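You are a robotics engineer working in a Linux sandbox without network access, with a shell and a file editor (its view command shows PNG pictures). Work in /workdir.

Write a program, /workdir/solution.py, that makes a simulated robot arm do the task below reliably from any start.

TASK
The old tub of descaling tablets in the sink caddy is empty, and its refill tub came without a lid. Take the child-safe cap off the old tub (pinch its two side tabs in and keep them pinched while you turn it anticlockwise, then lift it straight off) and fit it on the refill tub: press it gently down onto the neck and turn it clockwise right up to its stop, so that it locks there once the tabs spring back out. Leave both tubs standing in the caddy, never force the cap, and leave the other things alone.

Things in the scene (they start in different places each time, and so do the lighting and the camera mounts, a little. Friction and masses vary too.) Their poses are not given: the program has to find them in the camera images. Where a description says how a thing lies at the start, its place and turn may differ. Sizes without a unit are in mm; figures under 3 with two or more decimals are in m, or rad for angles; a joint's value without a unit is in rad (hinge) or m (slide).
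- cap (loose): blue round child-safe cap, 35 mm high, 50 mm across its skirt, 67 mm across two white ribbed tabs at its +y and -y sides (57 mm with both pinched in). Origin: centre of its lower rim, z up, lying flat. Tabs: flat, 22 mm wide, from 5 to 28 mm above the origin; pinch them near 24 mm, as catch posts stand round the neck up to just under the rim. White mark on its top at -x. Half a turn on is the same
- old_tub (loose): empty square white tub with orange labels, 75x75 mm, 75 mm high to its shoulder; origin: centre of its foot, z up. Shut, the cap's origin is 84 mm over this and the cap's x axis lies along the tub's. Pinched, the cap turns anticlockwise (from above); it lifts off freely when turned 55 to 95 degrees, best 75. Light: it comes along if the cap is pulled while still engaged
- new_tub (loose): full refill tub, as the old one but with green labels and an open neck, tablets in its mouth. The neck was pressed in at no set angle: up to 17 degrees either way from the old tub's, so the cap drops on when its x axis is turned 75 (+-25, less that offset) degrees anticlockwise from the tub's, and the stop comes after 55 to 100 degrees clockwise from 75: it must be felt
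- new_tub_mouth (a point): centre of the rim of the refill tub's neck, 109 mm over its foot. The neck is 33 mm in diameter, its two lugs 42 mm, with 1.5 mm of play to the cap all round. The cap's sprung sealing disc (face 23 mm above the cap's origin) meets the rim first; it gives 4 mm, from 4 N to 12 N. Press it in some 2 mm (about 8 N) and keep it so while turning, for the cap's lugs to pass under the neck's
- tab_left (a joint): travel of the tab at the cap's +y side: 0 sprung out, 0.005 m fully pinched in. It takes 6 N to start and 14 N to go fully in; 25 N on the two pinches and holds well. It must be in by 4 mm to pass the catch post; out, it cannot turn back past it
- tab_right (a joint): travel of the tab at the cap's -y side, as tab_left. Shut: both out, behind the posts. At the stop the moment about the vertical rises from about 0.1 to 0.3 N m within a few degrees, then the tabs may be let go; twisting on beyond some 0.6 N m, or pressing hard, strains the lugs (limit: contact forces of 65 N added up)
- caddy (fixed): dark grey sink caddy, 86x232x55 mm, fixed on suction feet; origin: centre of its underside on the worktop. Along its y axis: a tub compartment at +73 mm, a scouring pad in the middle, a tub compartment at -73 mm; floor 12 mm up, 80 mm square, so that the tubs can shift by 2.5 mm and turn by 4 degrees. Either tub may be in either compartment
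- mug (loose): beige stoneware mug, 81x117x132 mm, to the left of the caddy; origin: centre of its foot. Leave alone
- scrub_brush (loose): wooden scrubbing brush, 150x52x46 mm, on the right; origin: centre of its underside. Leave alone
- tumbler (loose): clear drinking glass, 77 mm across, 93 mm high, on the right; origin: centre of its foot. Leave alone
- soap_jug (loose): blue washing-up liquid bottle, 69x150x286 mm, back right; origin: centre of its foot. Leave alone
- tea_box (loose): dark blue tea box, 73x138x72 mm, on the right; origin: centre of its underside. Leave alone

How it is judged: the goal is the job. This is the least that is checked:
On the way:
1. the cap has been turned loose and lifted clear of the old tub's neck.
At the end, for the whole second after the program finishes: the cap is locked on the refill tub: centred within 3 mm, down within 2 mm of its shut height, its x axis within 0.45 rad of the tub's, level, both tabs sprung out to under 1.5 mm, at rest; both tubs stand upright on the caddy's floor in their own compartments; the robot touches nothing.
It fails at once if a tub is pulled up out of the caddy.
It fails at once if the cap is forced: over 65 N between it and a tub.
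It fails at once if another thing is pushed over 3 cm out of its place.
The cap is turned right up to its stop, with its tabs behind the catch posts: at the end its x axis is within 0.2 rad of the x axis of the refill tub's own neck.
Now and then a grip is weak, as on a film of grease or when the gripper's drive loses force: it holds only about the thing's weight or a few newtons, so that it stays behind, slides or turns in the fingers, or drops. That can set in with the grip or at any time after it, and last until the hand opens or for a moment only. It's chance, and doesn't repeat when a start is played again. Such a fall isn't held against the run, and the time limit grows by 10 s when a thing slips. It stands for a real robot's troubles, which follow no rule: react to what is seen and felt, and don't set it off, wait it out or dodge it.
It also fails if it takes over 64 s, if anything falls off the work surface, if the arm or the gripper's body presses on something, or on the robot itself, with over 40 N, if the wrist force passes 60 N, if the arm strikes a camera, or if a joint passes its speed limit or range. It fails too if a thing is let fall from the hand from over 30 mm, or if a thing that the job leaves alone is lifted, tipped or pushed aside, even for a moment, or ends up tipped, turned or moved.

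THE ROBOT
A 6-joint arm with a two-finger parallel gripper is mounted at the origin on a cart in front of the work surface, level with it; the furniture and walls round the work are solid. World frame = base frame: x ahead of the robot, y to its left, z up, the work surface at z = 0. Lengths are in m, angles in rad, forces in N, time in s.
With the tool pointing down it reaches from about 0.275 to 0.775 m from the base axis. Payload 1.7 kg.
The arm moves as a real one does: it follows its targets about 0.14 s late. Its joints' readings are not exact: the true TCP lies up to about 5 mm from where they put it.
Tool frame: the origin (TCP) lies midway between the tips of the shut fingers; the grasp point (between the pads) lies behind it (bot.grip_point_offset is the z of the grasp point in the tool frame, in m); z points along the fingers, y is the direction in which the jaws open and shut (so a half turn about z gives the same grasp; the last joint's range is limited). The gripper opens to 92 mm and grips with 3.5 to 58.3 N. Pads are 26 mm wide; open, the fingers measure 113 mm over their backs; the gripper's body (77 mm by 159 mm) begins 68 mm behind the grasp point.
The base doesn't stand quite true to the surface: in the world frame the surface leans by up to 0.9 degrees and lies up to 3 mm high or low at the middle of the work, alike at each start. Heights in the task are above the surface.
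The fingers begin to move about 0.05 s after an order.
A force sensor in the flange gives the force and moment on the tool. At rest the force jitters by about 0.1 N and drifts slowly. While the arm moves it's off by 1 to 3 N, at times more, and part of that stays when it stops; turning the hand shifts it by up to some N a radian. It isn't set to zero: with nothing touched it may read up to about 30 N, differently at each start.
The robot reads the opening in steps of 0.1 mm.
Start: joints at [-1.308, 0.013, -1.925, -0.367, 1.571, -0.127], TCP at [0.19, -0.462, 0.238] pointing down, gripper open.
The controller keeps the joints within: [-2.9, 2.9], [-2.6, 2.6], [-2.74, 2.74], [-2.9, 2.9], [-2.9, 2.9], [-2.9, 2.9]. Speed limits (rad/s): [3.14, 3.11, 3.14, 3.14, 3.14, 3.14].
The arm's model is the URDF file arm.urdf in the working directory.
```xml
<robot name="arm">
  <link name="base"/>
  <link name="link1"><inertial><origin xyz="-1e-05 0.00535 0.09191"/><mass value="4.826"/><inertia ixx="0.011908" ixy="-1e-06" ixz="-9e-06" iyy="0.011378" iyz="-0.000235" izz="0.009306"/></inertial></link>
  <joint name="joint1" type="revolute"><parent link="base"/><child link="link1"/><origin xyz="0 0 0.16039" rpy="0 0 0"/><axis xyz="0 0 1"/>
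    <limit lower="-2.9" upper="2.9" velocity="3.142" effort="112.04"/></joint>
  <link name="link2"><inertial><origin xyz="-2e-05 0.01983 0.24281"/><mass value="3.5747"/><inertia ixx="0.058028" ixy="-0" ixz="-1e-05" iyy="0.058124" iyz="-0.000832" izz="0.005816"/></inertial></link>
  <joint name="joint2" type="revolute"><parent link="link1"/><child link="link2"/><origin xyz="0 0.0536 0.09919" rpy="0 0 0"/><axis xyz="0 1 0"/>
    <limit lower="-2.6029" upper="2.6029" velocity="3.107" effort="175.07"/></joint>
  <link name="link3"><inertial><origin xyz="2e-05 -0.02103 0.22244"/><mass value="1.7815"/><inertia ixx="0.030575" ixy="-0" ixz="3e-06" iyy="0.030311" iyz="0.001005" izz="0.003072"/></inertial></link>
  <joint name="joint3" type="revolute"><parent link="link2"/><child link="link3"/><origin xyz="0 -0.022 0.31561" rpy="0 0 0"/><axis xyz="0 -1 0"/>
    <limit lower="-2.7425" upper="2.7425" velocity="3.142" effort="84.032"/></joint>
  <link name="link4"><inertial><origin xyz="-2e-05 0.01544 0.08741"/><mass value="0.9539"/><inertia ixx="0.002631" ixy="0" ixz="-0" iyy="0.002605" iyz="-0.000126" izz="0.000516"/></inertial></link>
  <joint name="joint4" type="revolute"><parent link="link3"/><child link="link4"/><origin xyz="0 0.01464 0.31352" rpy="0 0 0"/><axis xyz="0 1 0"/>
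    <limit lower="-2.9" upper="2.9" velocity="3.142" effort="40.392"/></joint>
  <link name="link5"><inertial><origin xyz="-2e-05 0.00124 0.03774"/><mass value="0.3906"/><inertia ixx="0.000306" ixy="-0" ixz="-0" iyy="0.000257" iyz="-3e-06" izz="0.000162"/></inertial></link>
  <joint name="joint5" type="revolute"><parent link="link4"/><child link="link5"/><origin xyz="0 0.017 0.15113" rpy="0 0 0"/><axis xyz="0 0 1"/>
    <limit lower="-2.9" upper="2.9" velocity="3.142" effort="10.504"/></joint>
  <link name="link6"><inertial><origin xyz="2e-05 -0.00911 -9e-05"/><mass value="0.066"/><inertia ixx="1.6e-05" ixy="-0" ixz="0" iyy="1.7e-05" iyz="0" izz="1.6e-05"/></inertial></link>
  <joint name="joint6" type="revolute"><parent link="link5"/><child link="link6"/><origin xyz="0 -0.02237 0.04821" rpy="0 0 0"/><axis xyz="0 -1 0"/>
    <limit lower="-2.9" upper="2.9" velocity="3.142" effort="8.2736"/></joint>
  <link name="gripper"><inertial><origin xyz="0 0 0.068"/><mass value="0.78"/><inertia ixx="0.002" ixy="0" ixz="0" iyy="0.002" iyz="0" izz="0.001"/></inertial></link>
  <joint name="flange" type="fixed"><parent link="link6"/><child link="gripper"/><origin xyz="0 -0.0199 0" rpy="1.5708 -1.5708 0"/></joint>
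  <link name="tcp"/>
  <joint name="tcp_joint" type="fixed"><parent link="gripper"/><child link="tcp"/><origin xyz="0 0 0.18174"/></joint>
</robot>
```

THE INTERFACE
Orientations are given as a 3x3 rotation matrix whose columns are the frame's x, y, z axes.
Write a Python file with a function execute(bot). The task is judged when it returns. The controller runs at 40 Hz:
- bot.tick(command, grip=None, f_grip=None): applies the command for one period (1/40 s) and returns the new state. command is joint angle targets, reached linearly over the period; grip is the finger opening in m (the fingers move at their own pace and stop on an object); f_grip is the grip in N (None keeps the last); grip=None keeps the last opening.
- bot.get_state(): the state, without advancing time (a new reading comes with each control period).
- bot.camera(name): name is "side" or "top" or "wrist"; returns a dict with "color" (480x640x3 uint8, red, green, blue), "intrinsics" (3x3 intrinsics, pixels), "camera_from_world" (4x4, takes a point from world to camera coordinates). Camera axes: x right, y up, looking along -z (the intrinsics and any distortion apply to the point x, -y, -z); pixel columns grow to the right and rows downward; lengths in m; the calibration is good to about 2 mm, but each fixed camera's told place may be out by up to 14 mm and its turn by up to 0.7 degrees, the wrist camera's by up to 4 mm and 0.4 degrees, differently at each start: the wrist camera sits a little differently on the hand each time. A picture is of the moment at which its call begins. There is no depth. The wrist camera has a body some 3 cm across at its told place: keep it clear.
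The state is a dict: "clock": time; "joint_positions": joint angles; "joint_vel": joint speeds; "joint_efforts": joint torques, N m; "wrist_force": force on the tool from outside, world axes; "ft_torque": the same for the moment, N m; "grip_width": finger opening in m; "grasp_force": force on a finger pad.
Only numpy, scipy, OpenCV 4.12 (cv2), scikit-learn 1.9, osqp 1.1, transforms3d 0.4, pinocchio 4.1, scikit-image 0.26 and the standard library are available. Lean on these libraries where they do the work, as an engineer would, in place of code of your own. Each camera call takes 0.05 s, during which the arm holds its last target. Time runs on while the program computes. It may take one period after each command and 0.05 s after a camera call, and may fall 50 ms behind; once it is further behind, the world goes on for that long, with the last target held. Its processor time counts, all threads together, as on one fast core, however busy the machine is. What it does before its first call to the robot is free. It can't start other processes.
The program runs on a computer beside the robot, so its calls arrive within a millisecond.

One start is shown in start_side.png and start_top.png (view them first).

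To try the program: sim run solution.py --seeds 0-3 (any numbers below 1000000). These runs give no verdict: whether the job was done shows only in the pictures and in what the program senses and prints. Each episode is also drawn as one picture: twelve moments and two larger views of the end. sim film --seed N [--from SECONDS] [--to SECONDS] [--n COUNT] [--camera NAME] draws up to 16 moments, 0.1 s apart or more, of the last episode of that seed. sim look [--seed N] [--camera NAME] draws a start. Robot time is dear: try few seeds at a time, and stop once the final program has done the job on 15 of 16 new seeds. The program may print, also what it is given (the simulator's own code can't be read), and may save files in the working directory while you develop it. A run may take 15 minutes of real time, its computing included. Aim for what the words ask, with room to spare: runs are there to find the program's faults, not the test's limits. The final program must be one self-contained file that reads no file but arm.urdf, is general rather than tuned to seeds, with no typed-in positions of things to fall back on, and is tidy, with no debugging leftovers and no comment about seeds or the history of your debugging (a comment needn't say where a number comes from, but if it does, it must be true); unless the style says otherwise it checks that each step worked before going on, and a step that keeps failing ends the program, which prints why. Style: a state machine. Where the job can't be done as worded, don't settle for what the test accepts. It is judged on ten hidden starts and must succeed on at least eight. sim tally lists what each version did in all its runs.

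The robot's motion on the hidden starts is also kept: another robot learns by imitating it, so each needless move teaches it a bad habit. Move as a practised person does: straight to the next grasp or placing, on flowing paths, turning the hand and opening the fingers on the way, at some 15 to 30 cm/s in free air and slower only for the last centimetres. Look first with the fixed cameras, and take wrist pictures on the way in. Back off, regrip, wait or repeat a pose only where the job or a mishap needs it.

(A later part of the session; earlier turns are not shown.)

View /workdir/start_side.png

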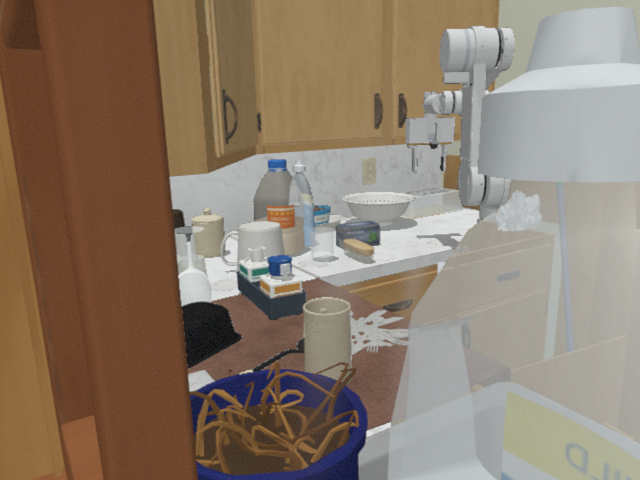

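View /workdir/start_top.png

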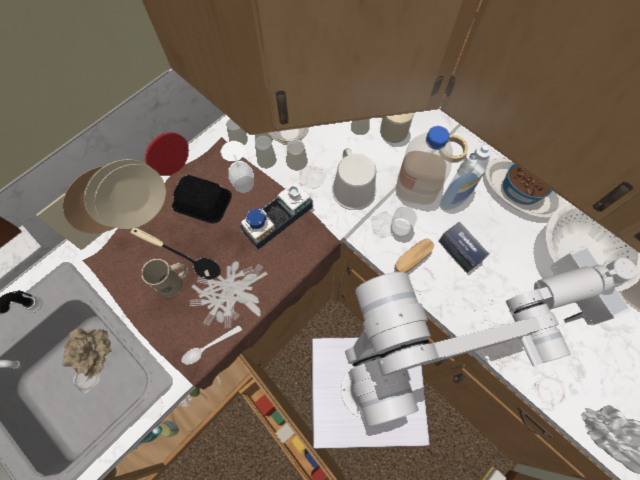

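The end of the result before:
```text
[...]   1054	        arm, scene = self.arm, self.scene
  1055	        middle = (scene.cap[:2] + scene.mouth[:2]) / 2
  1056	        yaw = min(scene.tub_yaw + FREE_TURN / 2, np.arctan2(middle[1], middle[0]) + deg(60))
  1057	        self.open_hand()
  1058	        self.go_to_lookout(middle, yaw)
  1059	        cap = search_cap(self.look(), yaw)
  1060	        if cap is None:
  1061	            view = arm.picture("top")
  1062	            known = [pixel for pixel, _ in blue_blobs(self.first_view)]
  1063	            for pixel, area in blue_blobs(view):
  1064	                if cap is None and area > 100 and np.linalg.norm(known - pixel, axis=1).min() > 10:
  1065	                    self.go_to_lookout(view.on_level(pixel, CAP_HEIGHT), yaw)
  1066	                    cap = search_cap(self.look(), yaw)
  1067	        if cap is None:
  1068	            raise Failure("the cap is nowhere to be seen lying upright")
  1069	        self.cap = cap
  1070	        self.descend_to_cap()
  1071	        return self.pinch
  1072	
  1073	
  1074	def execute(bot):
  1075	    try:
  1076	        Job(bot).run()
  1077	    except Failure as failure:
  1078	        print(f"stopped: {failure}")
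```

```bash
cd /workdir && sed -n 1,560p solution.py
```

```bash
cd /workdir && sed -n 561,1100p solution.py
```

```text
"""Move the child-safe cap from the old tub to the refill tub.

The top camera finds the caddy. Wrist pictures taken on the way in are fitted
together for the cap, the refill's neck and the wrist camera's own mounting.
The sealing disc and the stop are then felt with the force sensor.

    SURVEY > APPROACH > PINCH > UNSCREW > LIFT > CARRY > SEAT > SCREW > RELEASE

A slip leads back to PINCH by way of REGRIP, a lost cap by way of RECOVER, and a
cap that lands beside the neck back to SEAT by way of REALIGN.

A pose is (x, y, z, yaw), with the tool pointing straight down.
"""
from collections import Counter, deque
from dataclasses import dataclass, replace

import cv2
import numpy as np
import pinocchio as pin
from scipy.optimize import least_squares

cv2.setNumThreads(1)

DT = 0.025
LAG = 0.14
REVERSAL_SLACK = np.array([0, 0.006, 0.005, 0.005, 0, 0])
deg = np.radians

# Heights above the work surface, and distances within the caddy.
SHOULDER_Z = 0.087
MOUTH_Z = 0.121
SHUT_TOP_Z = 0.131
TUB_SPACING = 0.146
TUB_PLAY = deg(4)
ON_NECK = 0.015             # a cap this close to a neck's axis may be engaged
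BORE = 0.0135               # inner radius of the neck
NECK_MARK = 0.030           # radius at which the green mark shows the neck's -x

# The cap is located by its top face.
CAP_HEIGHT = 0.035
SHUT_RISE = SHUT_TOP_Z - MOUTH_Z
CHEVRON = 0.0241            # from the centre to each white chevron
FREE_TURN = deg(75)

# The hand.
PAD_CORNER = (0.013, 0.002, -0.0515)   # upper corner: tool x, depth behind the face, tool z
SENSOR_LEVER = 0.185        # from the force sensor down to the held cap
OPEN = 0.080
CLOSED = 0.048
PINCHED = (0.055, 0.0585)   # openings at which both tabs are held in
TABS_OUT = 0.0645
GRIP_FORCE = 25.0
PRESS_FORCE = 9.0
STOP_MOMENT = 0.27
CREEP = deg(8)              # turning speed while feeling for the stop
PINCH_DEPTH = 0.011         # from the cap's top down to the grasp point
CLEARANCE = 0.015           # of the carried cap over the necks
LOOKOUT_Z = 0.20
AIRBORNE_Z = 0.125          # with the TCP above this, the hand is in free air

# The wall cabinet overhangs the back of the worktop. Within the hand's radius of
# its front the TCP stays low: the cap is pinched deeper and carried closer.
CABINET_NORMAL = np.array([0.990, 0.144])
CABINET_FRONT = 0.678       # along the normal
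HAND_RADIUS = 0.098         # body and wrist camera, with a margin
HEADROOM = 0.011            # highest TCP under the cabinet, over the mouth
LOW_PINCH_DEPTH = 0.018


class Failure(Exception):
    """The job cannot go on."""


def turn2(angle):
    c, s = np.cos(angle), np.sin(angle)
    return np.array([[c, -s], [s, c]])


def nearest_half_turn(angle, to):
    return to + (angle - to + np.pi / 2) % np.pi - np.pi / 2


def up(height):
    return np.array([0.0, 0.0, height, 0.0])


def overhang(point):
    """How far the hand reaches in under the wall cabinet when the TCP is at `point`."""
    return max(point[:2] @ CABINET_NORMAL + HAND_RADIUS - CABINET_FRONT, 0.0)


def clear_of_cabinet(pose):
    return pose - [*overhang(pose) * CABINET_NORMAL, 0, 0]


# ------------------------------------------------------------------ pictures

FINE, COARSE = 0.0005, 0.001    # metres per pixel of rectified patches


def project(intrinsics, camera, points):
    """Pixels of points seen by one camera pose, or by one pose per point."""
    c = np.einsum("...i,...ij->...j", points - camera[..., :3, 3], camera[..., :3, :3])
    return intrinsics[:2, 2] + c[..., :2] / c[..., 2:] * (-intrinsics[0, 0], intrinsics[1, 1])


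@dataclass
class View:
    rgb: np.ndarray
    intrinsics: np.ndarray
    camera: np.ndarray
    hand: np.ndarray
    hand_rate: np.ndarray       # time derivative of `hand`

    def project(self, points):
        return project(self.intrinsics, self.camera, np.asarray(points))

    def shows(self, centre, radius):
        """Whether the level disc lies within the picture."""
        rim = centre[:3] + radius * np.array([[1, 0, 0], [0, 1, 0], [-1, 0, 0], [0, -1, 0]])
        pixels = self.project(rim)
        return ((pixels > 2) & (pixels < np.array(self.rgb.shape[1::-1]) - 3)).all()

    def on_level(self, pixel, z):
        x, y, _ = np.linalg.solve(self.intrinsics, [*pixel, 1.0])
        ray = self.camera[:3, :3] @ [x, -y, -1.0]
        return self.camera[:3, 3] + ray * (z - self.camera[2, 3]) / ray[2]

    def patch(self, centre, yaw, half, scale=FINE):
        """The level square round `centre` as if seen from straight above."""
        n = round(half / scale)
        square = np.array([[-1, -1], [1, -1], [1, 1], [-1, 1]])
        corners = np.c_[centre[:2] + n * scale * square @ turn2(yaw).T, np.full(4, centre[2])]
        warp = cv2.getPerspectiveTransform(np.float32(n * (square + 1)),
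                                           np.float32(self.project(corners)))
        return np.float32(cv2.warpPerspective(self.rgb, warp, (2 * n + 1, 2 * n + 1),
                                              flags=cv2.INTER_LINEAR | cv2.WARP_INVERSE_MAP))


def grid(half, scale=FINE):
    n = round(half / scale)
    return np.meshgrid(*[np.arange(-n, n + 1) * scale] * 2)


def contrast_kernel(bright, dark, dark_weight=1.0):
    return np.float32(bright / bright.sum() - dark_weight * dark / dark.sum())


def best_match(image, kernel, scale=FINE):
    """Score and sub-pixel offset from the image's centre of the kernel's best fit."""
    score = cv2.matchTemplate(image, kernel, cv2.TM_CCORR)
    _, best, _, (i, j) = cv2.minMaxLoc(score)
    at = np.array([i, j], float)
    if 0 < i < score.shape[1] - 1 and 0 < j < score.shape[0] - 1:
        before, after = score[[j, j - 1], [i - 1, i]], score[[j, j + 1], [i + 1, i]]
        at += 0.5 * (after - before) / (2 * best - before - after + 1e-9)
    return best, (at - (np.array(score.shape[::-1]) - 1) / 2) * scale


def chevron_kernel(x, y, surround, blue_weight):
    """White chevrons against the blue of the cap's top; x, y are in the cap's frame."""
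    stroke = np.array([0.006, 0.005])
    p = np.dstack([np.abs(x), np.abs(y) - (CHEVRON - stroke[1] / 2)])
    along = np.clip(p @ stroke / (stroke @ stroke), 0, 1)
    distance = np.linalg.norm(p - along[..., None] * stroke, axis=2)
    top = np.hypot(x, y) < 0.0265
    bar = (np.abs(y) < 0.003) & (np.abs(x) > 0.018)
    white = np.exp(-0.5 * (distance / 0.0008) ** 2) * top
    blue = np.clip((distance - 0.0013) / 0.001, 0, 1) * (distance < surround) * top * ~bar
    return contrast_kernel(white, blue, blue_weight)


CAP_KERNEL = chevron_kernel(*grid(0.027, COARSE), surround=1.0, blue_weight=3.0)
CHEVRON_KERNELS = {side: chevron_kernel(grid(0.009)[0], grid(0.009)[1] + side * CHEVRON,
                                        surround=0.005, blue_weight=1.0) for side in (1, -1)}


def whiteness(patch):
    """0 on the cap's blue and 1 on its marks, in light, in shadow and in glare."""
    red, green, blue = cv2.split(patch + 1)
    ratio = np.where(blue > 12, red / blue, 1)
    bluish = ratio[(blue > 1.25 * green) & (ratio < 0.62)]
    base = np.median(bluish) if bluish.size else 0
    return np.float32(np.clip((ratio - base) / (1 - base), 0, 1))


def blue_blobs(view, saturation=70):
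    """Centre and area in pixels of each patch of the cap's colour."""
    hsv = cv2.cvtColor(view.rgb, cv2.COLOR_RGB2HSV)
    mask = cv2.inRange(hsv, (102, saturation, 45), (125, 255, 255))
    mask = cv2.morphologyEx(mask, cv2.MORPH_OPEN, np.ones((5, 5), np.uint8))
    _, _, stats, centres = cv2.connectedComponentsWithStats(mask)
    return zip(centres[1:], stats[1:, cv2.CC_STAT_AREA])


def find_caddy(view):
    """Rough place of the cap and direction of the refill tub, or None.

    The cap is the blue blob round which the caddy's pattern of white and dark fits best.
    """
    parts = [
        [(TUB_SPACING + a, b, SHOULDER_Z) for a in (-0.028, 0, 0.028) for b in (-0.028, 0, 0.028) if a or b],
        [(a, b, SHOULDER_Z) for a in (-0.031, 0.031) for b in (-0.031, 0.031)],
        [(TUB_SPACING / 2 + a, b, 0.055) for a in (-0.015, 0, 0.015) for b in (-0.025, 0, 0.025)],
        *([(a, b, 0.04) for a in np.linspace(-0.02, TUB_SPACING + 0.02, 10)] for b in (-0.043, 0.043))]
    model = np.vstack(parts)
    angles = deg(np.arange(0, 360, 2))
    turned = np.tile(model, (len(angles), 1, 1))
    turned[..., :2] = np.einsum("ijk,mj->kmi", turn2(angles), model[:, :2])
    shade = np.log(np.maximum(np.float32(view.rgb.min(2)), 40))
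    best, found = 0.7, None
    for pixel, area in blue_blobs(view):
        if not 80 < area < 700:
            continue
        xy = view.on_level(pixel, SHUT_TOP_Z - 0.008)[:2]
        samples = cv2.remap(shade, np.float32(view.project(turned + [*xy, 0])), None, cv2.INTER_LINEAR)
        refill, old_tub, pad, *walls = (part.mean(1) for part in np.split(
            samples, np.cumsum([len(part) for part in parts[:-1]]), axis=1))
        score = np.minimum(refill, old_tub + 0.3) - np.maximum(pad, np.minimum(*walls))
        if score.max() > best:
            best, found = score.max(), (xy, angles[score.argmax()])
    return found


def match_cap(view, guess, reach, yaws):
    """Score and pose of the best fit of the cap's top at the guess's height."""
    fits = []
    for yaw in yaws:
        patch = view.patch(guess, yaw, 0.027 + reach, COARSE)
        score, offset = best_match(whiteness(patch), CAP_KERNEL, COARSE)
        fits.append((score, np.r_[guess[:2] + turn2(yaw) @ offset, guess[2], yaw]))
    return max(fits, key=lambda fit: fit[0])


def find_chevrons(view, guess, reach, turn, contrast=0.5):
    """The two chevrons, cast on the level of the guessed cap pose, or None."""
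    score, cap = match_cap(view, guess, reach, guess[3] + np.arange(-turn, turn + 0.01, 0.08))
    if score < contrast - 0.25 or not view.shows(cap, 0.028):
        return None
    points = []
    for side, kernel in CHEVRON_KERNELS.items():
        point = np.r_[cap[:2] + turn2(cap[3]) @ [0, side * CHEVRON], cap[2]]
        score, offset = best_match(whiteness(view.patch(point, cap[3], 0.0125)), kernel)
        if score < contrast:
            return None
        points.append(point + [*turn2(cap[3]) @ offset, 0])
    return np.array(points)


def find_cap(view, guess, reach=0.008, turn=0.08):
    """Pose of the level cap from one picture, or None; its apparent size gives the depth."""
    for height in (0.0, -0.008, 0.008, -0.016):
        points = find_chevrons(view, guess + up(height), reach, turn)
        if points is not None:
            break
    else:
        return None
    across = points[0] - points[1]
    eye = view.camera[:3, 3]
    centre = eye + (points.mean(0) - eye) * 2 * CHEVRON / np.linalg.norm(across)
    return np.r_[centre, nearest_half_turn(np.arctan2(-across[0], across[1]), guess[3])]


def search_cap(view, yaw):
    """Pose of the upright cap wherever it is in a wrist picture, within a quarter turn of `yaw`."""
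    yaws = yaw + np.arange(-np.pi / 2, np.pi / 2, 0.1)
    fits = [match_cap(view, view.on_level(pixel, z), 0.015, yaws)
            for pixel, area in blue_blobs(view, saturation=120) if area > 1200
            for z in np.linspace(CAP_HEIGHT, SHUT_TOP_Z, 6)]
    cap = max(fits, key=lambda fit: fit[0])[1] if fits else None
    for _ in range(2):
        cap = cap if cap is None else find_cap(view, cap)
    return cap


def find_mouth(view, guess, reach):
    """Centre of the bore's edge, cast on the level of the guess, or None."""
    x, y = grid(0.017)
    radius = np.hypot(x, y)
    tablets = 0.011 * (view.camera[:2, 3] - guess[:2]) / (view.camera[2, 3] - guess[2])
    inner_wall = (radius < BORE - 0.0005) & (np.hypot(x - tablets[0], y - tablets[1]) > 0.012)
    rim = (radius > BORE + 0.0004) & (radius < 0.0162)
    red = np.ascontiguousarray(view.patch(guess, 0.0, 0.019 + reach)[..., 0])
    score, centre = best_match(np.log(np.maximum(red, 50)), contrast_kernel(rim, inner_wall))
    if score < 0.1 or not view.shows(guess + [*centre, 0], BORE + 0.003):
        return None

    angles = np.linspace(0, 2 * np.pi, 60, endpoint=False)
    spokes = np.c_[np.cos(angles), np.sin(angles)]
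    radii = BORE + np.arange(-10, 11) * 0.00025
    where = (centre + spokes[:, None] * radii[:, None]) / FINE + (len(red) - 1) / 2
    profile = cv2.remap(red, np.float32(where), None, cv2.INTER_LINEAR)
    rise = profile[:, 4:] - profile[:, :-4]
    at, steepest = rise.argmax(1), rise.max(1)
    clear = (steepest > 0.06 * profile.max(1)) & (at > 2) & (at < 14)
    if clear.sum() < 22:
        return None
    weight = np.maximum(rise - 0.6 * steepest[:, None], 0) * (np.abs(np.arange(17) - at[:, None]) <= 3)
    edge = spokes[clear] * (weight[clear] @ radii[2:-2] / weight[clear].sum(1))[:, None]
    fit = least_squares(lambda c: 1e3 * np.r_[np.linalg.norm(edge - c[:2], axis=1) - c[2], c[2] - BORE],
                        [0, 0, BORE], loss="cauchy", f_scale=0.25, x_scale=1e-3, max_nfev=6)
    if (np.abs(fit.fun) < 0.4).sum() < 22:
        return None
    return guess + [*centre + fit.x[:2], 0]


def find_neck_yaw(view, mouth, tub_yaw):
    """The neck's yaw from the green mark on the shoulder, or None."""
    patch = view.patch([*mouth[:2], mouth[2] - MOUTH_Z + SHOULDER_Z], tub_yaw, 0.034)
    x, y = grid(0.034)
    angle = np.arctan2(-y, -x)
    green = (patch[..., 1] - patch[..., 0]) / (patch[..., 1] + 20) > 0.16
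    green &= (np.abs(np.hypot(x, y) - NECK_MARK) < 0.003) & (np.abs(angle) < deg(32))
    if green.sum() < 18 or angle[green].std() > deg(3):
        return None
    return tub_yaw + angle[green].mean()


def pad_corners(width):
    x, depth, z = PAD_CORNER
    return np.array([[x, side * (width / 2 + depth), z] for side in (1, -1)])


def find_pads(view, width):
    """Pixels of the corner of each black pad against its grey finger, or None."""
    mount = np.linalg.inv(view.hand) @ view.camera
    grey = np.float32(view.rgb[..., 1])
    offsets = np.dstack(grid(20, 1))
    along, across = np.arange(5, 30)[:, None, None], np.arange(-3, 3.1, 0.5)
    pixels = []
    for corner in pad_corners(width):
        pixel, *ends = project(view.intrinsics, mount, corner + [[0, 0, 0], [0, 0, 0.02], [-0.02, 0, 0]])
        edges = (ends - pixel) / np.linalg.norm(ends - pixel, axis=1, keepdims=True)
        inward = np.linalg.inv(edges).T[::-1]
        inward /= np.linalg.norm(inward, axis=1, keepdims=True)
        depth = offsets @ inward.T
        on_edge = np.maximum(1 - np.abs(depth.min(2)), 0) * (np.linalg.norm(offsets, axis=2) < 20)
        kernel = np.float32(-inward[depth.argmin(2)] * on_edge[..., None] / on_edge.sum())
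        window = cv2.GaussianBlur(cv2.getRectSubPix(grey, (81, 81), tuple(pixel)), (0, 0), 1.0)
        slope = np.dstack(np.gradient(window)[::-1])
        score, offset = best_match(slope / (np.linalg.norm(slope, axis=2, keepdims=True) + 2), kernel, 1)
        if score < 0.35:
            return None
        pixel = pixel + offset
        for _ in range(2):
            steps = []
            for edge, normal in zip(edges, inward):
                where = np.float32(pixel + along * edge + across[:, None] * normal)
                fall = -np.diff(cv2.remap(grey, where, None, cv2.INTER_LINEAR).mean(0))
                steps.append(np.average(across[1:] - 0.25, weights=np.maximum(fall - 0.2 * fall.max(), 1e-6)))
            pixel = pixel + np.linalg.solve(inward, steps)
        pixels.append(pixel)
    return np.array(pixels)


class Scene:
    """Least-squares fit of the cap, the mouth and the wrist camera's mount to all sightings.

    A sighting is a view and the pixels at which it shows the chevrons or the mouth.
    """

    # Mount shift, mount turn, last joint's zero, lag of a blurred picture; cap pose; mouth.
    SPREAD = np.array([0.003] * 3 + [0.003] * 3 + [0.003, 0.005]
                      + [0.03, 0.03, 0.01, 0.3] + [0.05, 0.05, 0.01])
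    TYPICAL = np.array([0, 0, 0, 0.003, 0.002, 0, -0.003, 0.004])
    CAP, MOUTH = slice(8, 12), slice(12, 15)
    STRAY = 4.0     # standard deviations

    def __init__(self, cap, mouth):
        self.prior = np.r_[self.TYPICAL, cap, mouth]
        self.values = self.prior.copy()
        self.towards_refill = turn2(-cap[3]) @ np.subtract(mouth[:2], cap[:2])
        self.intrinsics = self.told_mount = self.pads = None
        self.cap_sightings, self.mouth_sightings, self.neck_yaws = [], [], []
        self.consistent = True

    @property
    def cap(self):
        return self.values[self.CAP].copy()

    @property
    def mouth(self):
        return self.values[self.MOUTH].copy()

    @property
    def tub_yaw(self):
        along = self.mouth[:2] - self.cap[:2]
        return nearest_half_turn(np.arctan2(-along[0], along[1]), self.cap[3])

    @property
    def neck_yaw(self):
        return np.median(self.neck_yaws) if self.neck_yaws else self.tub_yaw

    @property
    def complete(self):
        spacing = np.linalg.norm(self.mouth[:2] - self.cap[:2])
        return (len(self.cap_sightings) > 1 and len(self.mouth_sightings) + len(self.neck_yaws) > 1
                and abs(spacing - TUB_SPACING) < 0.008 and self.consistent)

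    def forget_sightings(self):
        self.cap_sightings, self.mouth_sightings, self.neck_yaws = [], [], []
        self.values = self.prior.copy()
        self.solve()

    def shift_mouth(self, offset):
        self.values[self.MOUTH][:2] += offset

    def cameras(self, values, hand, hand_rate):
        """The camera relative to the fingers, and in the world."""
        mount = self.told_mount.copy()
        mount[:3, 3] += values[:3]
        mount[:3, :3] = mount[:3, :3] @ pin.exp3(values[3:6])
        zero = np.eye(4)
        zero[:2, :2] = turn2(values[6])
        return mount, (hand - values[7] * hand_rate) @ (zero @ mount)

    def calibrated(self, view):
        if self.told_mount is None:
            self.intrinsics = view.intrinsics
            self.told_mount = np.linalg.inv(view.hand) @ view.camera
        return replace(view, camera=self.cameras(self.values, view.hand, view.hand_rate)[1])

    def solve(self):
        """Fit all sightings, dropping one that the others of its kind contradict."""
        errors = self.fit()
        self.consistent = errors.max(initial=0) < self.STRAY
        if not self.consistent:
            worst, caps = errors.argmax(), len(self.cap_sightings)
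            kind, index = (self.cap_sightings, worst) if worst < caps else (self.mouth_sightings, worst - caps)
            if len(kind) > 2:
                del kind[index]
                self.solve()

    def fit(self):
        """Returns the scaled error of each cap sighting, then of each mouth sighting."""
        caps, mouths = len(self.cap_sightings), len(self.mouth_sightings)
        rows = [(view, pixel) for view, pixels in self.cap_sightings for pixel in pixels]
        rows += self.mouth_sightings
        hands = np.reshape([view.hand for view, _ in rows], (-1, 4, 4))
        rates = np.reshape([view.hand_rate for view, _ in rows], (-1, 4, 4))
        pixels = np.reshape([pixel for _, pixel in rows], (-1, 2))
        speeds = np.linalg.norm(rates[:, :3, 3], axis=1, keepdims=True)
        noise = 0.2 + speeds * (1.2 + 350 * abs(self.values[7]))      # pixels
        sides = np.tile([CHEVRON, -CHEVRON], caps)
        pad_points, pad_pixels = self.pads

        def misfit(scaled):
            values = self.prior + scaled * self.SPREAD
            mount, cameras = self.cameras(values, hands, rates)
            cap, mouth = values[self.CAP], values[self.MOUTH]
            chevrons = cap[:3] + np.outer(sides, [-np.sin(cap[3]), np.cos(cap[3]), 0])
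            points = np.vstack([chevrons, np.tile(mouth, (mouths, 1))])
            errors = np.vstack([(project(self.intrinsics, cameras, points) - pixels) / noise,
                                (project(self.intrinsics, mount, pad_points) - pad_pixels) / 0.3])
            beside = cap[:3] + [*turn2(cap[3]) @ self.towards_refill, -SHUT_RISE]
            return np.concatenate([errors.ravel(), scaled, (mouth - beside) / (0.01, 0.01, 0.001)])

        fit = least_squares(misfit, (self.values - self.prior) / self.SPREAD, method="lm", max_nfev=4)
        self.values = self.prior + fit.x * self.SPREAD
        errors = np.abs(fit.fun[:pixels.size])
        return np.r_[errors[:4 * caps].reshape(-1, 4).max(1), errors[4 * caps:].reshape(-1, 2).max(1)]


# -------------------------------------------------------------------- motion

@dataclass
class Stroke:
    """A displacement with a smooth start and end. Strokes that overlap in time add up."""
    change: np.ndarray
    start: float
    duration: float
    ramp: float

    @property
    def end(self):
        return self.start + self.duration

    def at(self, time):
        def eased(t):
            u = np.clip(t, 0, self.ramp)
            return u / 2 - self.ramp / (2 * np.pi) * np.sin(np.pi * u / self.ramp) + max(t - self.ramp, 0)
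        t, cruise = time - self.start, self.duration - self.ramp
        return self.change * (eased(t) - eased(t - cruise)) / cruise


class Arm:
    """Plays strokes on the robot and keeps its readings."""

    def __init__(self, bot, model):
        self.bot = bot
        self.model, self.data = model, model.createData()
        self.tcp = model.getFrameId("tcp")
        self.state = bot.get_state()
        self.joints = np.array(self.state["joint_positions"])
        self.wrenches = deque(maxlen=8)
        self.push_zero = 0.0
        self.offset_gram, self.offset_sums = np.diag([1e-9, 1e-3, 1e-3]), np.zeros((3, 6))
        self.pose = np.zeros(4)
        self.read()
        self.origin = self.pose.copy()
        self.strokes = []
        self.time = 0.0
        self.opening = None
        self.slack = np.zeros(6)

    def forward(self, joints):
        pin.framesForwardKinematics(self.model, self.data, joints)
        return self.data.oMf[self.tcp].homogeneous

    def inverse(self, pose):
        c, s = np.cos(pose[3]), np.sin(pose[3])
        rotation = np.array([[c, s, 0], [s, -c, 0], [0, 0, -1]])
        joints = self.joints.copy()
        for _ in range(10):
            hand = self.forward(joints)
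            error = np.r_[pose[:3] - hand[:3, 3], pin.log3(rotation @ hand[:3, :3].T)]
            if np.abs(error).max() < 1e-5:
                if (np.abs(joints) < self.model.upperPositionLimit - 0.02).all():
                    return joints
                break
            joints += np.linalg.solve(pin.computeFrameJacobian(
                self.model, self.data, joints, self.tcp, pin.LOCAL_WORLD_ALIGNED), error)
        raise Failure(f"the pose {pose.round(3)} is out of reach")

    def read(self):
        self.hand = self.forward(np.asarray(self.state["joint_positions"]))
        yaw = np.arctan2(self.hand[1, 0], self.hand[0, 0])
        yaw = self.pose[3] + (yaw - self.pose[3] + np.pi) % (2 * np.pi) - np.pi
        self.pose = np.r_[self.hand[:3, 3], yaw]
        self.width = self.state["grip_width"]

        # In the tool frame the sensor's offset is a sinusoid of the yaw, learnt in free air.
        axes = self.hand[:3, :3]
        reading = (np.array([self.state["wrist_force"], self.state["ft_torque"]]) @ axes).ravel()
        basis = np.array([1, np.cos(yaw), np.sin(yaw)])
        if self.pose[2] > AIRBORNE_Z:
            self.offset_gram += np.outer(basis, basis)
            self.offset_sums += np.outer(basis, reading)
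        reading -= basis @ np.linalg.solve(self.offset_gram, self.offset_sums)
        self.wrenches.append((reading.reshape(2, 3) @ axes.T).ravel())

    def tare(self):
        self.push_zero = np.mean(self.wrenches, axis=0)[2]

    @property
    def push(self):
        """Force with which the hand presses down."""
        return (self.wrenches[-1][2] + self.wrenches[-2][2]) / 2 - self.push_zero

    @property
    def twist(self):
        """Moment with which the hand turns clockwise."""
        return self.wrenches[-1][5]

    @property
    def side_force(self):
        """Level force on the held cap, from the moments, which are less noisy than the forces."""
        return np.array([-self.wrenches[-1][4], self.wrenches[-1][3]]) / SENSOR_LEVER

    def comply(self, press_gain=0.0):
```

```text
        """For one period, give way to side forces and steer the push towards PRESS_FORCE."""
        side = self.side_force
        excess = side * max(1 - 1.5 / (np.linalg.norm(side) + 1e-9), 0)
        self.origin = self.origin + DT * np.r_[0.0005 * excess, press_gain * (self.push - PRESS_FORCE), 0]

    @property
    def target(self):
        return self.origin + sum(stroke.at(self.time) for stroke in self.strokes)

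    @property
    def goal(self):
        return self.origin + sum(stroke.change for stroke in self.strokes)

    @property
    def remaining(self):
        return max((stroke.end - self.time for stroke in self.strokes), default=0.0)

    def shift(self, change, duration, ramp=None, delay=0.0):
        ramp = min(ramp or duration, duration / 2)
        self.strokes.append(Stroke(np.array(change, float), self.time + delay, duration, ramp))

    def move(self, goal, speed, ramp=0.3, delay=0.0, turn_speed=1.5):
        change = goal - self.goal
        cruise = max(np.linalg.norm(change[:3]) / speed, abs(change[3]) / turn_speed, ramp)
        self.shift(change, cruise + ramp, ramp, delay)

    def reverse(self):
        """Give the joints a fading lead against their friction, so that a reversal starts straight."""
        self.slack = REVERSAL_SLACK * np.sign(self.inverse(self.goal) - self.joints)

    def halt(self):
        """Drop all strokes and stay where the hand is."""
        self.strokes = []
        self.origin = self.pose.copy()

    def step(self, periods=1):
        self.time += periods * DT
        self.origin = self.origin + sum(s.change for s in self.strokes if s.end <= self.time)
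        self.strokes = [s for s in self.strokes if s.end > self.time]
        self.joints = self.inverse(self.target)
        self.state = self.bot.tick(self.joints + self.slack, self.opening, GRIP_FORCE)
        self.slack *= 1 - periods * DT / 0.5
        self.read()

    def ticks(self, duration):
        for _ in range(round(duration / DT)):
            self.step()
            yield

    def run(self, duration):
        for _ in self.ticks(duration):
            pass

    def picture(self, name="wrist"):
        shot = self.bot.camera(name)
        soon = self.forward(self.state["joint_positions"] + 1e-3 * np.asarray(self.state["joint_vel"]))
        return View(shot["color"], np.asarray(shot["intrinsics"]),
                    np.linalg.inv(shot["camera_from_world"]), self.hand, (soon - self.hand) / 1e-3)


# ----------------------------------------------------------------------- job

class Job:
    """Each state is a method that does one step, checks it and returns the next state."""

    MAX_VISITS = 6

    def __init__(self, bot):
        self.arm = Arm(bot, pin.buildModelFromUrdf("arm.urdf"))
        self.grip_point_offset = bot.grip_point_offset
        self.first_view = self.scene = None
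        self.cap = None             # where the cap last rested
        self.held = None            # the cap relative to the hand
        self.trouble = None

    def run(self):
        state, visits = self.survey, Counter()
        while state:
            visits[state] += 1
            if visits[state] > self.MAX_VISITS:
                raise Failure(f"{state.__name__} keeps failing: {self.trouble}")
            print(f"{self.arm.state['clock']:5.2f} s  {state.__name__}")
            state = state()

    def mishap(self, what, state):
        print(f"         {what}")
        self.trouble = what
        self.arm.halt()
        return state

    # Poses

    @property
    def cramped(self):
        return any(overhang(point) for point in (self.scene.cap, self.scene.mouth, self.cap))

    @property
    def reach_down(self):
        """From the top of the pinched cap down to the TCP."""
        return (LOW_PINCH_DEPTH if self.cramped else PINCH_DEPTH) - self.grip_point_offset

    @property
    def ceiling(self):
        return self.scene.mouth[2] + HEADROOM if self.cramped else np.inf

    def below_ceiling(self, pose):
        return pose - up(max(pose[2] - self.ceiling, 0.0))

    def standoff(self, cap):
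        """The grasp pose, drawn back along the pads until the hand is out from under the cabinet."""
        back = turn2(cap[3]) @ [-1.0, 0.0]
        distance = overhang(cap) / max(-back @ CABINET_NORMAL, 0.4)
        return self.grasp_pose(cap) + [*distance * back, 0, 0]

    def hover_pose(self):
        """The hand with the cap just clear above the refill's neck."""
        return self.below_ceiling(self.hand_for(self.over_mouth(CAP_HEIGHT + CLEARANCE)))

    def grasp_pose(self, cap):
        return cap - up(self.reach_down)

    def carried(self):
        """Where the held cap is now."""
        pose = self.arm.pose
        return pose + [*turn2(pose[3]) @ self.held[:2], *self.held[2:]]

    def hand_for(self, cap):
        """The hand pose that puts the held cap at `cap`."""
        return cap - [*turn2(cap[3] - self.held[3]) @ self.held[:2], *self.held[2:]]

    def over_mouth(self, rise):
        """The cap, turned so that it drops on, with its top `rise` above the mouth."""
        return np.r_[self.scene.mouth, self.scene.neck_yaw + FREE_TURN] + up(rise)

    # Senses

    def pinched(self):
        return PINCHED[0] < self.arm.width < PINCHED[1]

    def emptied(self):
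        return self.arm.width <= PINCHED[0]

    def strikes(self, duration):
        """Let the empty hand move on; True if it meets something."""
        return any(self.arm.push > 8 for _ in self.arm.ticks(duration))

    def look(self):
        """A wrist picture. The target leads before it and catches up after, to keep the flow."""
        self.arm.step(2)
        view = self.scene.calibrated(self.arm.picture())
        self.arm.time += DT
        return view

    def sight_pads(self, view):
        pixels = find_pads(view, self.arm.width)
        if pixels is not None:
            self.scene.pads = pad_corners(self.arm.width), pixels

    def sight_cap(self, view):
        scene = self.scene
        reach, turn = (0.008, 0.0) if len(scene.cap_sightings) > 1 else (0.028, 0.16)
        points = find_chevrons(view, scene.cap, reach, turn, contrast=0.3)
        if points is not None and abs(np.linalg.norm(points[0] - points[1]) - 2 * CHEVRON) < 0.003:
            scene.cap_sightings.append((view, view.project(points)))

    def sight_mouth(self, view):
        scene = self.scene
        point = find_mouth(view, scene.mouth, 0.006 if len(scene.mouth_sightings) > 1 else 0.03)
        if point is not None:
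            scene.mouth_sightings.append((view, view.project(point)))
            yaw = find_neck_yaw(view, point, scene.tub_yaw)
            if yaw is not None:
                scene.neck_yaws.append(yaw)

    def sight_tubs(self):
        """One picture for the scene's fit, with the work spread over control periods."""
        view = self.look()
        self.sight_cap(view)
        self.arm.step()
        self.sight_mouth(view)
        self.arm.step()
        self.scene.solve()
        self.cap = self.scene.cap

    def sight_held(self, view, tolerance=0.002):
        """Measure the cap in the fingers; True if it is still where it was."""
        expected = self.carried()
        cap = find_cap(view, expected)
        if cap is None:
            return False
        offset = cap - self.arm.pose
        self.held = np.r_[turn2(-self.arm.pose[3]) @ offset[:2], offset[2:]]
        return np.linalg.norm((cap - expected)[:3]) < tolerance and abs(cap[3] - expected[3]) < deg(10)

    def glide_in(self):
        """The level end of the way to the cap, which matters only under the cabinet."""
        arm = self.arm
        arm.move(self.grasp_pose(self.cap), 0.12, ramp=0.4 if overhang(self.cap) else 0.1,
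                 delay=max(arm.remaining - 0.6, 0))

    def open_hand(self):
        self.arm.opening = OPEN
        if not any(self.arm.width > OPEN - 0.008 for _ in self.arm.ticks(1.0)):
            raise Failure("the fingers do not open")

    # States of the job

    def survey(self):
        self.first_view = self.arm.picture("top")
        found = find_caddy(self.first_view)
        if found is None:
            return self.mishap("the top camera does not show the caddy", self.survey)
        xy, towards_refill = found
        yaw = nearest_half_turn(towards_refill - np.pi / 2, np.arctan2(xy[1], xy[0]))
        self.scene = Scene([*xy, SHUT_TOP_Z, yaw],
                           [*xy + turn2(towards_refill) @ [TUB_SPACING, 0], MOUTH_Z])
        self.cap = self.scene.cap
        return self.approach

    def approach(self):
        """Fly in and down to the cap, correcting the path with wrist pictures on the way."""
        arm, scene = self.arm, self.scene
        goal = self.standoff(scene.cap)
        arm.move(np.r_[goal[:2], arm.goal[2], goal[3]], 0.30, ramp=0.75)
        arrival = arm.time + arm.remaining
        arm.shift(goal - arm.goal, 1.6, 0.65, delay=arm.remaining - 0.9)
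        self.sight_pads(self.look())
        arm.opening = OPEN
        if not scene.pads:
            return self.mishap("the wrist camera does not show the finger pads", self.approach)
        arm.step()
        scene.solve()
        for early in (0.8, 0.5, 0.25, 0.0):
            arm.run(arrival - early - arm.time)
            self.sight_tubs()
            arm.shift(self.standoff(self.cap) - arm.goal, max(early - 0.15, 0.35))
        if not scene.cap_sightings or not scene.consistent:
            return self.mishap("the wrist camera does not show the cap clearly", self.inspect)
        return self.close_in

    def close_in(self):
        """The slow end of the approach, which gives the sharpest pictures of the mouth."""
        arm, scene = self.arm, self.scene
        self.glide_in()
        arm.tare()
        for correct in (True, False):
            if self.strikes(0.1):
                return self.mishap("the fingers struck something", self.inspect)
            self.sight_tubs()
            if correct:
                arm.shift(self.grasp_pose(self.cap) - arm.goal, max(arm.remaining, 0.3))
        if not scene.complete:
            return self.mishap("the cap and the mouth were not both seen well", self.inspect)
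        return self.pinch

    def pinch(self):
        """Finish the way to the resting cap and close on its tabs."""
        arm, scene = self.arm, self.scene
        if self.strikes(arm.remaining + 0.05):
            return self.mishap("the fingers struck something", self.recover)
        arm.tare()
        arm.opening = CLOSED
        firm = any(self.pinched() and arm.state["grasp_force"] > 0.8 * GRIP_FORCE for _ in arm.ticks(0.6))
        if not firm:
            return self.mishap("the tabs did not go in", self.regrip)
        self.held = up(self.reach_down)
        if not self.sight_held(self.look(), tolerance=0.003):
            return self.mishap("the cap sits badly in the fingers", self.regrip)

        if np.linalg.norm(self.cap[:2] - scene.cap[:2]) < ON_NECK:
            return self.unscrew
        off = self.cap - self.over_mouth(SHUT_RISE)
        if np.linalg.norm(off[:2]) < 0.0045 and off[2] < 0.0045:
            return self.press
        if np.linalg.norm(off[:2]) < ON_NECK and abs(off[3]) > deg(15):
            return self.mishap("the cap is caught askew on the refill's neck", self.back_off)
        return self.lift

    def unscrew(self):
        arm = self.arm
        loose = self.scene.tub_yaw + FREE_TURN + TUB_PLAY
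        if abs(loose - self.carried()[3]) > deg(8):
            arm.move(np.r_[arm.goal[:3], loose - self.held[3]], 0.05, ramp=0.35, turn_speed=1.3)
            for _ in arm.ticks(arm.remaining - 0.1):
                if not self.pinched() or arm.twist < -0.35:
                    self.cap = self.carried()
                    return self.mishap("the cap does not turn freely", self.regrip)
        steady = self.sight_held(self.look())
        self.cap = self.carried()
        if not steady or abs(loose - self.cap[3]) > deg(15):
            return self.mishap("the cap did not turn with the hand", self.regrip)
        self.cap[3] = loose
        return self.lift

    def lift(self):
        arm = self.arm
        rise = self.hover_pose()[2] - arm.goal[2]
        arm.shift(up(rise), 0.4 + rise / 0.085, 0.4)
        arm.reverse()
        for _ in arm.ticks(arm.remaining - (0.15 if self.cramped else 0.3)):
            if not self.pinched():
                return self.mishap("the grip gave way", self.put_back)
            if arm.push < -8:
                return self.mishap("the cap is still caught", self.put_back)
        if not self.sight_held(self.look()):
            return self.mishap("the cap slid in the fingers", self.put_back)
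        return self.carry

    def carry(self):
        arm = self.arm
        arm.move(self.hover_pose(), 0.2 if self.cramped else 0.25, ramp=0.45)
        for _ in arm.ticks(arm.remaining - 0.55):
            if self.emptied():
                return self.mishap("the cap fell", self.recover)
        view = self.look()
        self.sight_held(view)
        arm.step()
        self.sight_mouth(view)
        arm.step()
        self.scene.solve()
        arm.shift(self.hover_pose() - arm.goal, 0.35)
        return self.seat

    def seat(self):
        """Lower the cap over the neck until the sealing disc meets the rim."""
        arm = self.arm
        gap = (arm.goal - self.hand_for(self.over_mouth(CAP_HEIGHT)))[2]
        arm.move(self.hand_for(self.over_mouth(SHUT_RISE + 0.001)), 0.045, ramp=0.35,
                 delay=max(arm.remaining - gap / 0.045, 0))
        for _ in arm.ticks(arm.remaining):
            if self.emptied():
                return self.mishap("the cap fell", self.recover)
            rise = self.carried()[2] - self.scene.mouth[2]
            if rise > CAP_HEIGHT + 0.003:
                arm.tare()
            elif arm.push > 5:
                if rise > SHUT_RISE + 0.005:
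                    return self.mishap("the cap landed on the edge of the neck", self.realign)
                arm.halt()
                break
            else:
                arm.comply()
        return self.press

    def press(self):
        arm = self.arm
        for _ in arm.ticks(2.5):
            arm.comply(press_gain=0.003)
            self.cap = self.carried()
            rise = self.cap[2] - self.scene.mouth[2]
            if not self.pinched():
                return self.mishap("the grip gave way", self.regrip)
            if rise < SHUT_RISE - 0.003:
                return self.mishap("the fingers slide down the cap", self.regrip)
            if arm.push > PRESS_FORCE - 1.3:
                if rise > SHUT_RISE + 0.004:
                    return self.mishap("the cap does not go down on the neck", self.back_off)
                self.scene.shift_mouth(self.cap[:2] - self.scene.mouth[:2])
                return self.screw
        return self.mishap("the sealing disc was not felt", self.regrip)

    def screw(self):
        """Turn briskly to just short of where the stop may be, then creep until it is felt."""
        arm, scene = self.arm, self.scene
        doubt = deg(4) if scene.neck_yaws else deg(22)
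        first, last = scene.neck_yaw + doubt, scene.neck_yaw - doubt - 2 * TUB_PLAY - deg(5)
        yaw = self.carried()[3]
        if yaw > first:
            duration = (yaw - first) / 1.2 + 0.4
            arm.shift([0, 0, 0, min(first - yaw + CREEP * duration, 0)], duration, 0.4)
        arm.shift([0, 0, 0, -10 * CREEP], 10.1, 0.1)
        for _ in arm.ticks(10):
            arm.comply(press_gain=0.001)
            self.cap = self.carried()
            if not self.pinched():
                return self.mishap("the grip gave way", self.regrip)
            if self.cap[2] - scene.mouth[2] < SHUT_RISE - 0.004:
                return self.mishap("the fingers slide down the cap", self.regrip)
            if arm.twist > STOP_MOMENT or self.cap[3] < last:
                break
        felt = arm.twist > STOP_MOMENT
        arm.halt()
        if not felt:
            return self.mishap("the stop was not felt", self.regrip)
        if self.cap[3] > first + deg(3):
            return self.mishap("the cap jams before its stop", self.back_off)
        return self.release

    def release(self):
        """Open slowly enough to feel the tabs follow the fingers out, and leave."""
        arm, scene = self.arm, self.scene
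        followed = arm.width
        for opening in np.arange(arm.width, OPEN - 0.008, 0.0012):
            arm.opening = opening
            arm.step()
            if arm.state["grasp_force"] > 2:
                followed = arm.width
        if followed < TABS_OUT:
            return self.mishap("the tabs do not spring out", self.regrip)
        self.open_hand()
        arm.shift([*turn2(arm.goal[3]) @ [-0.025, 0], 0.015, 0] if overhang(self.cap) else up(0.04), 0.7)
        arm.run(0.5)
        cap = find_cap(self.look(), self.cap)
        arm.run(arm.remaining + LAG)
        if cap is None:
            return self.mishap("the cap is not seen on the refill tub", self.recover)
        if abs(cap[2] - scene.mouth[2] - SHUT_RISE) > 0.003 or cap[3] - self.cap[3] > deg(8):
            return self.mishap("the cap did not stay shut", self.regrip)
        print("the cap is locked on the refill tub")
        return None

    # States after a mishap

    def go_to_lookout(self, point, yaw):
        """Rise and turn the wrist camera on `point`, without meeting the cabinet."""
        arm = self.arm
        if overhang(arm.goal) and arm.goal[2] < self.ceiling + 0.005:
            arm.move(np.r_[arm.goal[:2], self.ceiling, arm.goal[3]], 0.1)
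            arm.move(clear_of_cabinet(arm.goal), 0.15, delay=max(arm.remaining - 0.15, 0))
        arm.move(np.r_[arm.goal[:2], LOOKOUT_Z, arm.goal[3]], 0.2, delay=max(arm.remaining - 0.15, 0))
        goal = clear_of_cabinet(np.r_[point[:2] - turn2(yaw) @ [0.04, 0], LOOKOUT_Z, yaw])
        arm.move(goal, 0.25, delay=max(arm.remaining - 0.35, 0))
        arm.run(arm.remaining + LAG)

    def descend_to_cap(self):
        arm = self.arm
        goal = self.standoff(self.cap)
        arm.move(np.r_[goal[:2], arm.goal[2], goal[3]], 0.2)
        arm.move(goal, 0.12, ramp=0.5, delay=max(arm.remaining - 0.4, 0))
        self.glide_in()
        arm.tare()

    def inspect(self):
        """Look at both tubs from two places above the caddy, then go down to the cap."""
        scene = self.scene
        for point in (scene.mouth, scene.cap):
            self.go_to_lookout(point, scene.cap[3])
            self.sight_tubs()
        if not scene.complete:
            scene.forget_sightings()
            return self.mishap("the cap and the mouth are not both seen", self.inspect)
        self.descend_to_cap()
        return self.pinch

    def put_back(self):
        """Lower a badly held cap to where it was picked up."""
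        arm = self.arm
        if not self.emptied():
            arm.move(self.grasp_pose(self.cap) + up(0.002), 0.05)
            arm.tare()
            for _ in arm.ticks(arm.remaining):
                if arm.push > 6:
                    arm.halt()
                    break
        return self.regrip

    def regrip(self):
        """Let go of the resting cap, see where it is and set the fingers at its tabs again."""
        arm = self.arm
        self.open_hand()
        arm.run(0.25)       # a loose cap hops on its sealing disc
        cap = find_cap(self.look(), self.cap, reach=0.012, turn=0.4)
        if cap is None:
            return self.mishap("the cap is not under the hand", self.recover)
        arm.tare()
        self.cap = cap
        if np.abs((self.grasp_pose(cap) - arm.goal) / (0.001, 0.001, 0.002, deg(2))).max() > 1:
            arm.move(self.grasp_pose(cap), 0.08, ramp=0.25)
        return self.pinch

    def back_off(self):
        """Turn a jammed cap back to where it is free, to let it settle on the neck."""
        arm = self.arm
        arm.move(np.r_[arm.goal[:3], self.hover_pose()[3]], 0.05, turn_speed=0.8)
        if any(arm.twist < -0.35 for _ in arm.ticks(arm.remaining)):
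            arm.halt()
        self.cap = self.carried()
        return self.regrip

    def realign(self):
        """Lift the cap off the edge of the neck and aim towards the side on which it touched."""
        arm = self.arm
        side = arm.side_force / np.linalg.norm(arm.side_force)
        arm.move(self.below_ceiling(arm.goal + up(0.004)), 0.05, ramp=0.2)
        arm.run(arm.remaining - 0.1)
        if self.sight_held(self.look()):
            self.scene.shift_mouth(0.0015 * side)
        goal = self.hover_pose()
        arm.move(np.r_[goal[:2], arm.goal[2], goal[3]], 0.05, ramp=0.15)
        return self.seat

    def recover(self):
        """Look for the cap round the caddy, then wherever the top camera shows new blue."""
        arm, scene = self.arm, self.scene
        middle = (scene.cap[:2] + scene.mouth[:2]) / 2
        yaw = min(scene.tub_yaw + FREE_TURN / 2, np.arctan2(middle[1], middle[0]) + deg(60))
        self.open_hand()
        self.go_to_lookout(middle, yaw)
        cap = search_cap(self.look(), yaw)
        if cap is None:
            view = arm.picture("top")
            known = [pixel for pixel, _ in blue_blobs(self.first_view)]
            for pixel, area in blue_blobs(view):
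                if cap is None and area > 100 and np.linalg.norm(known - pixel, axis=1).min() > 10:
                    self.go_to_lookout(view.on_level(pixel, CAP_HEIGHT), yaw)
                    cap = search_cap(self.look(), yaw)
        if cap is None:
            raise Failure("the cap is nowhere to be seen lying upright")
        self.cap = cap
        self.descend_to_cap()
        return self.pinch


def execute(bot):
    try:
        Job(bot).run()
    except Failure as failure:
        print(f"stopped: {failure}")
```

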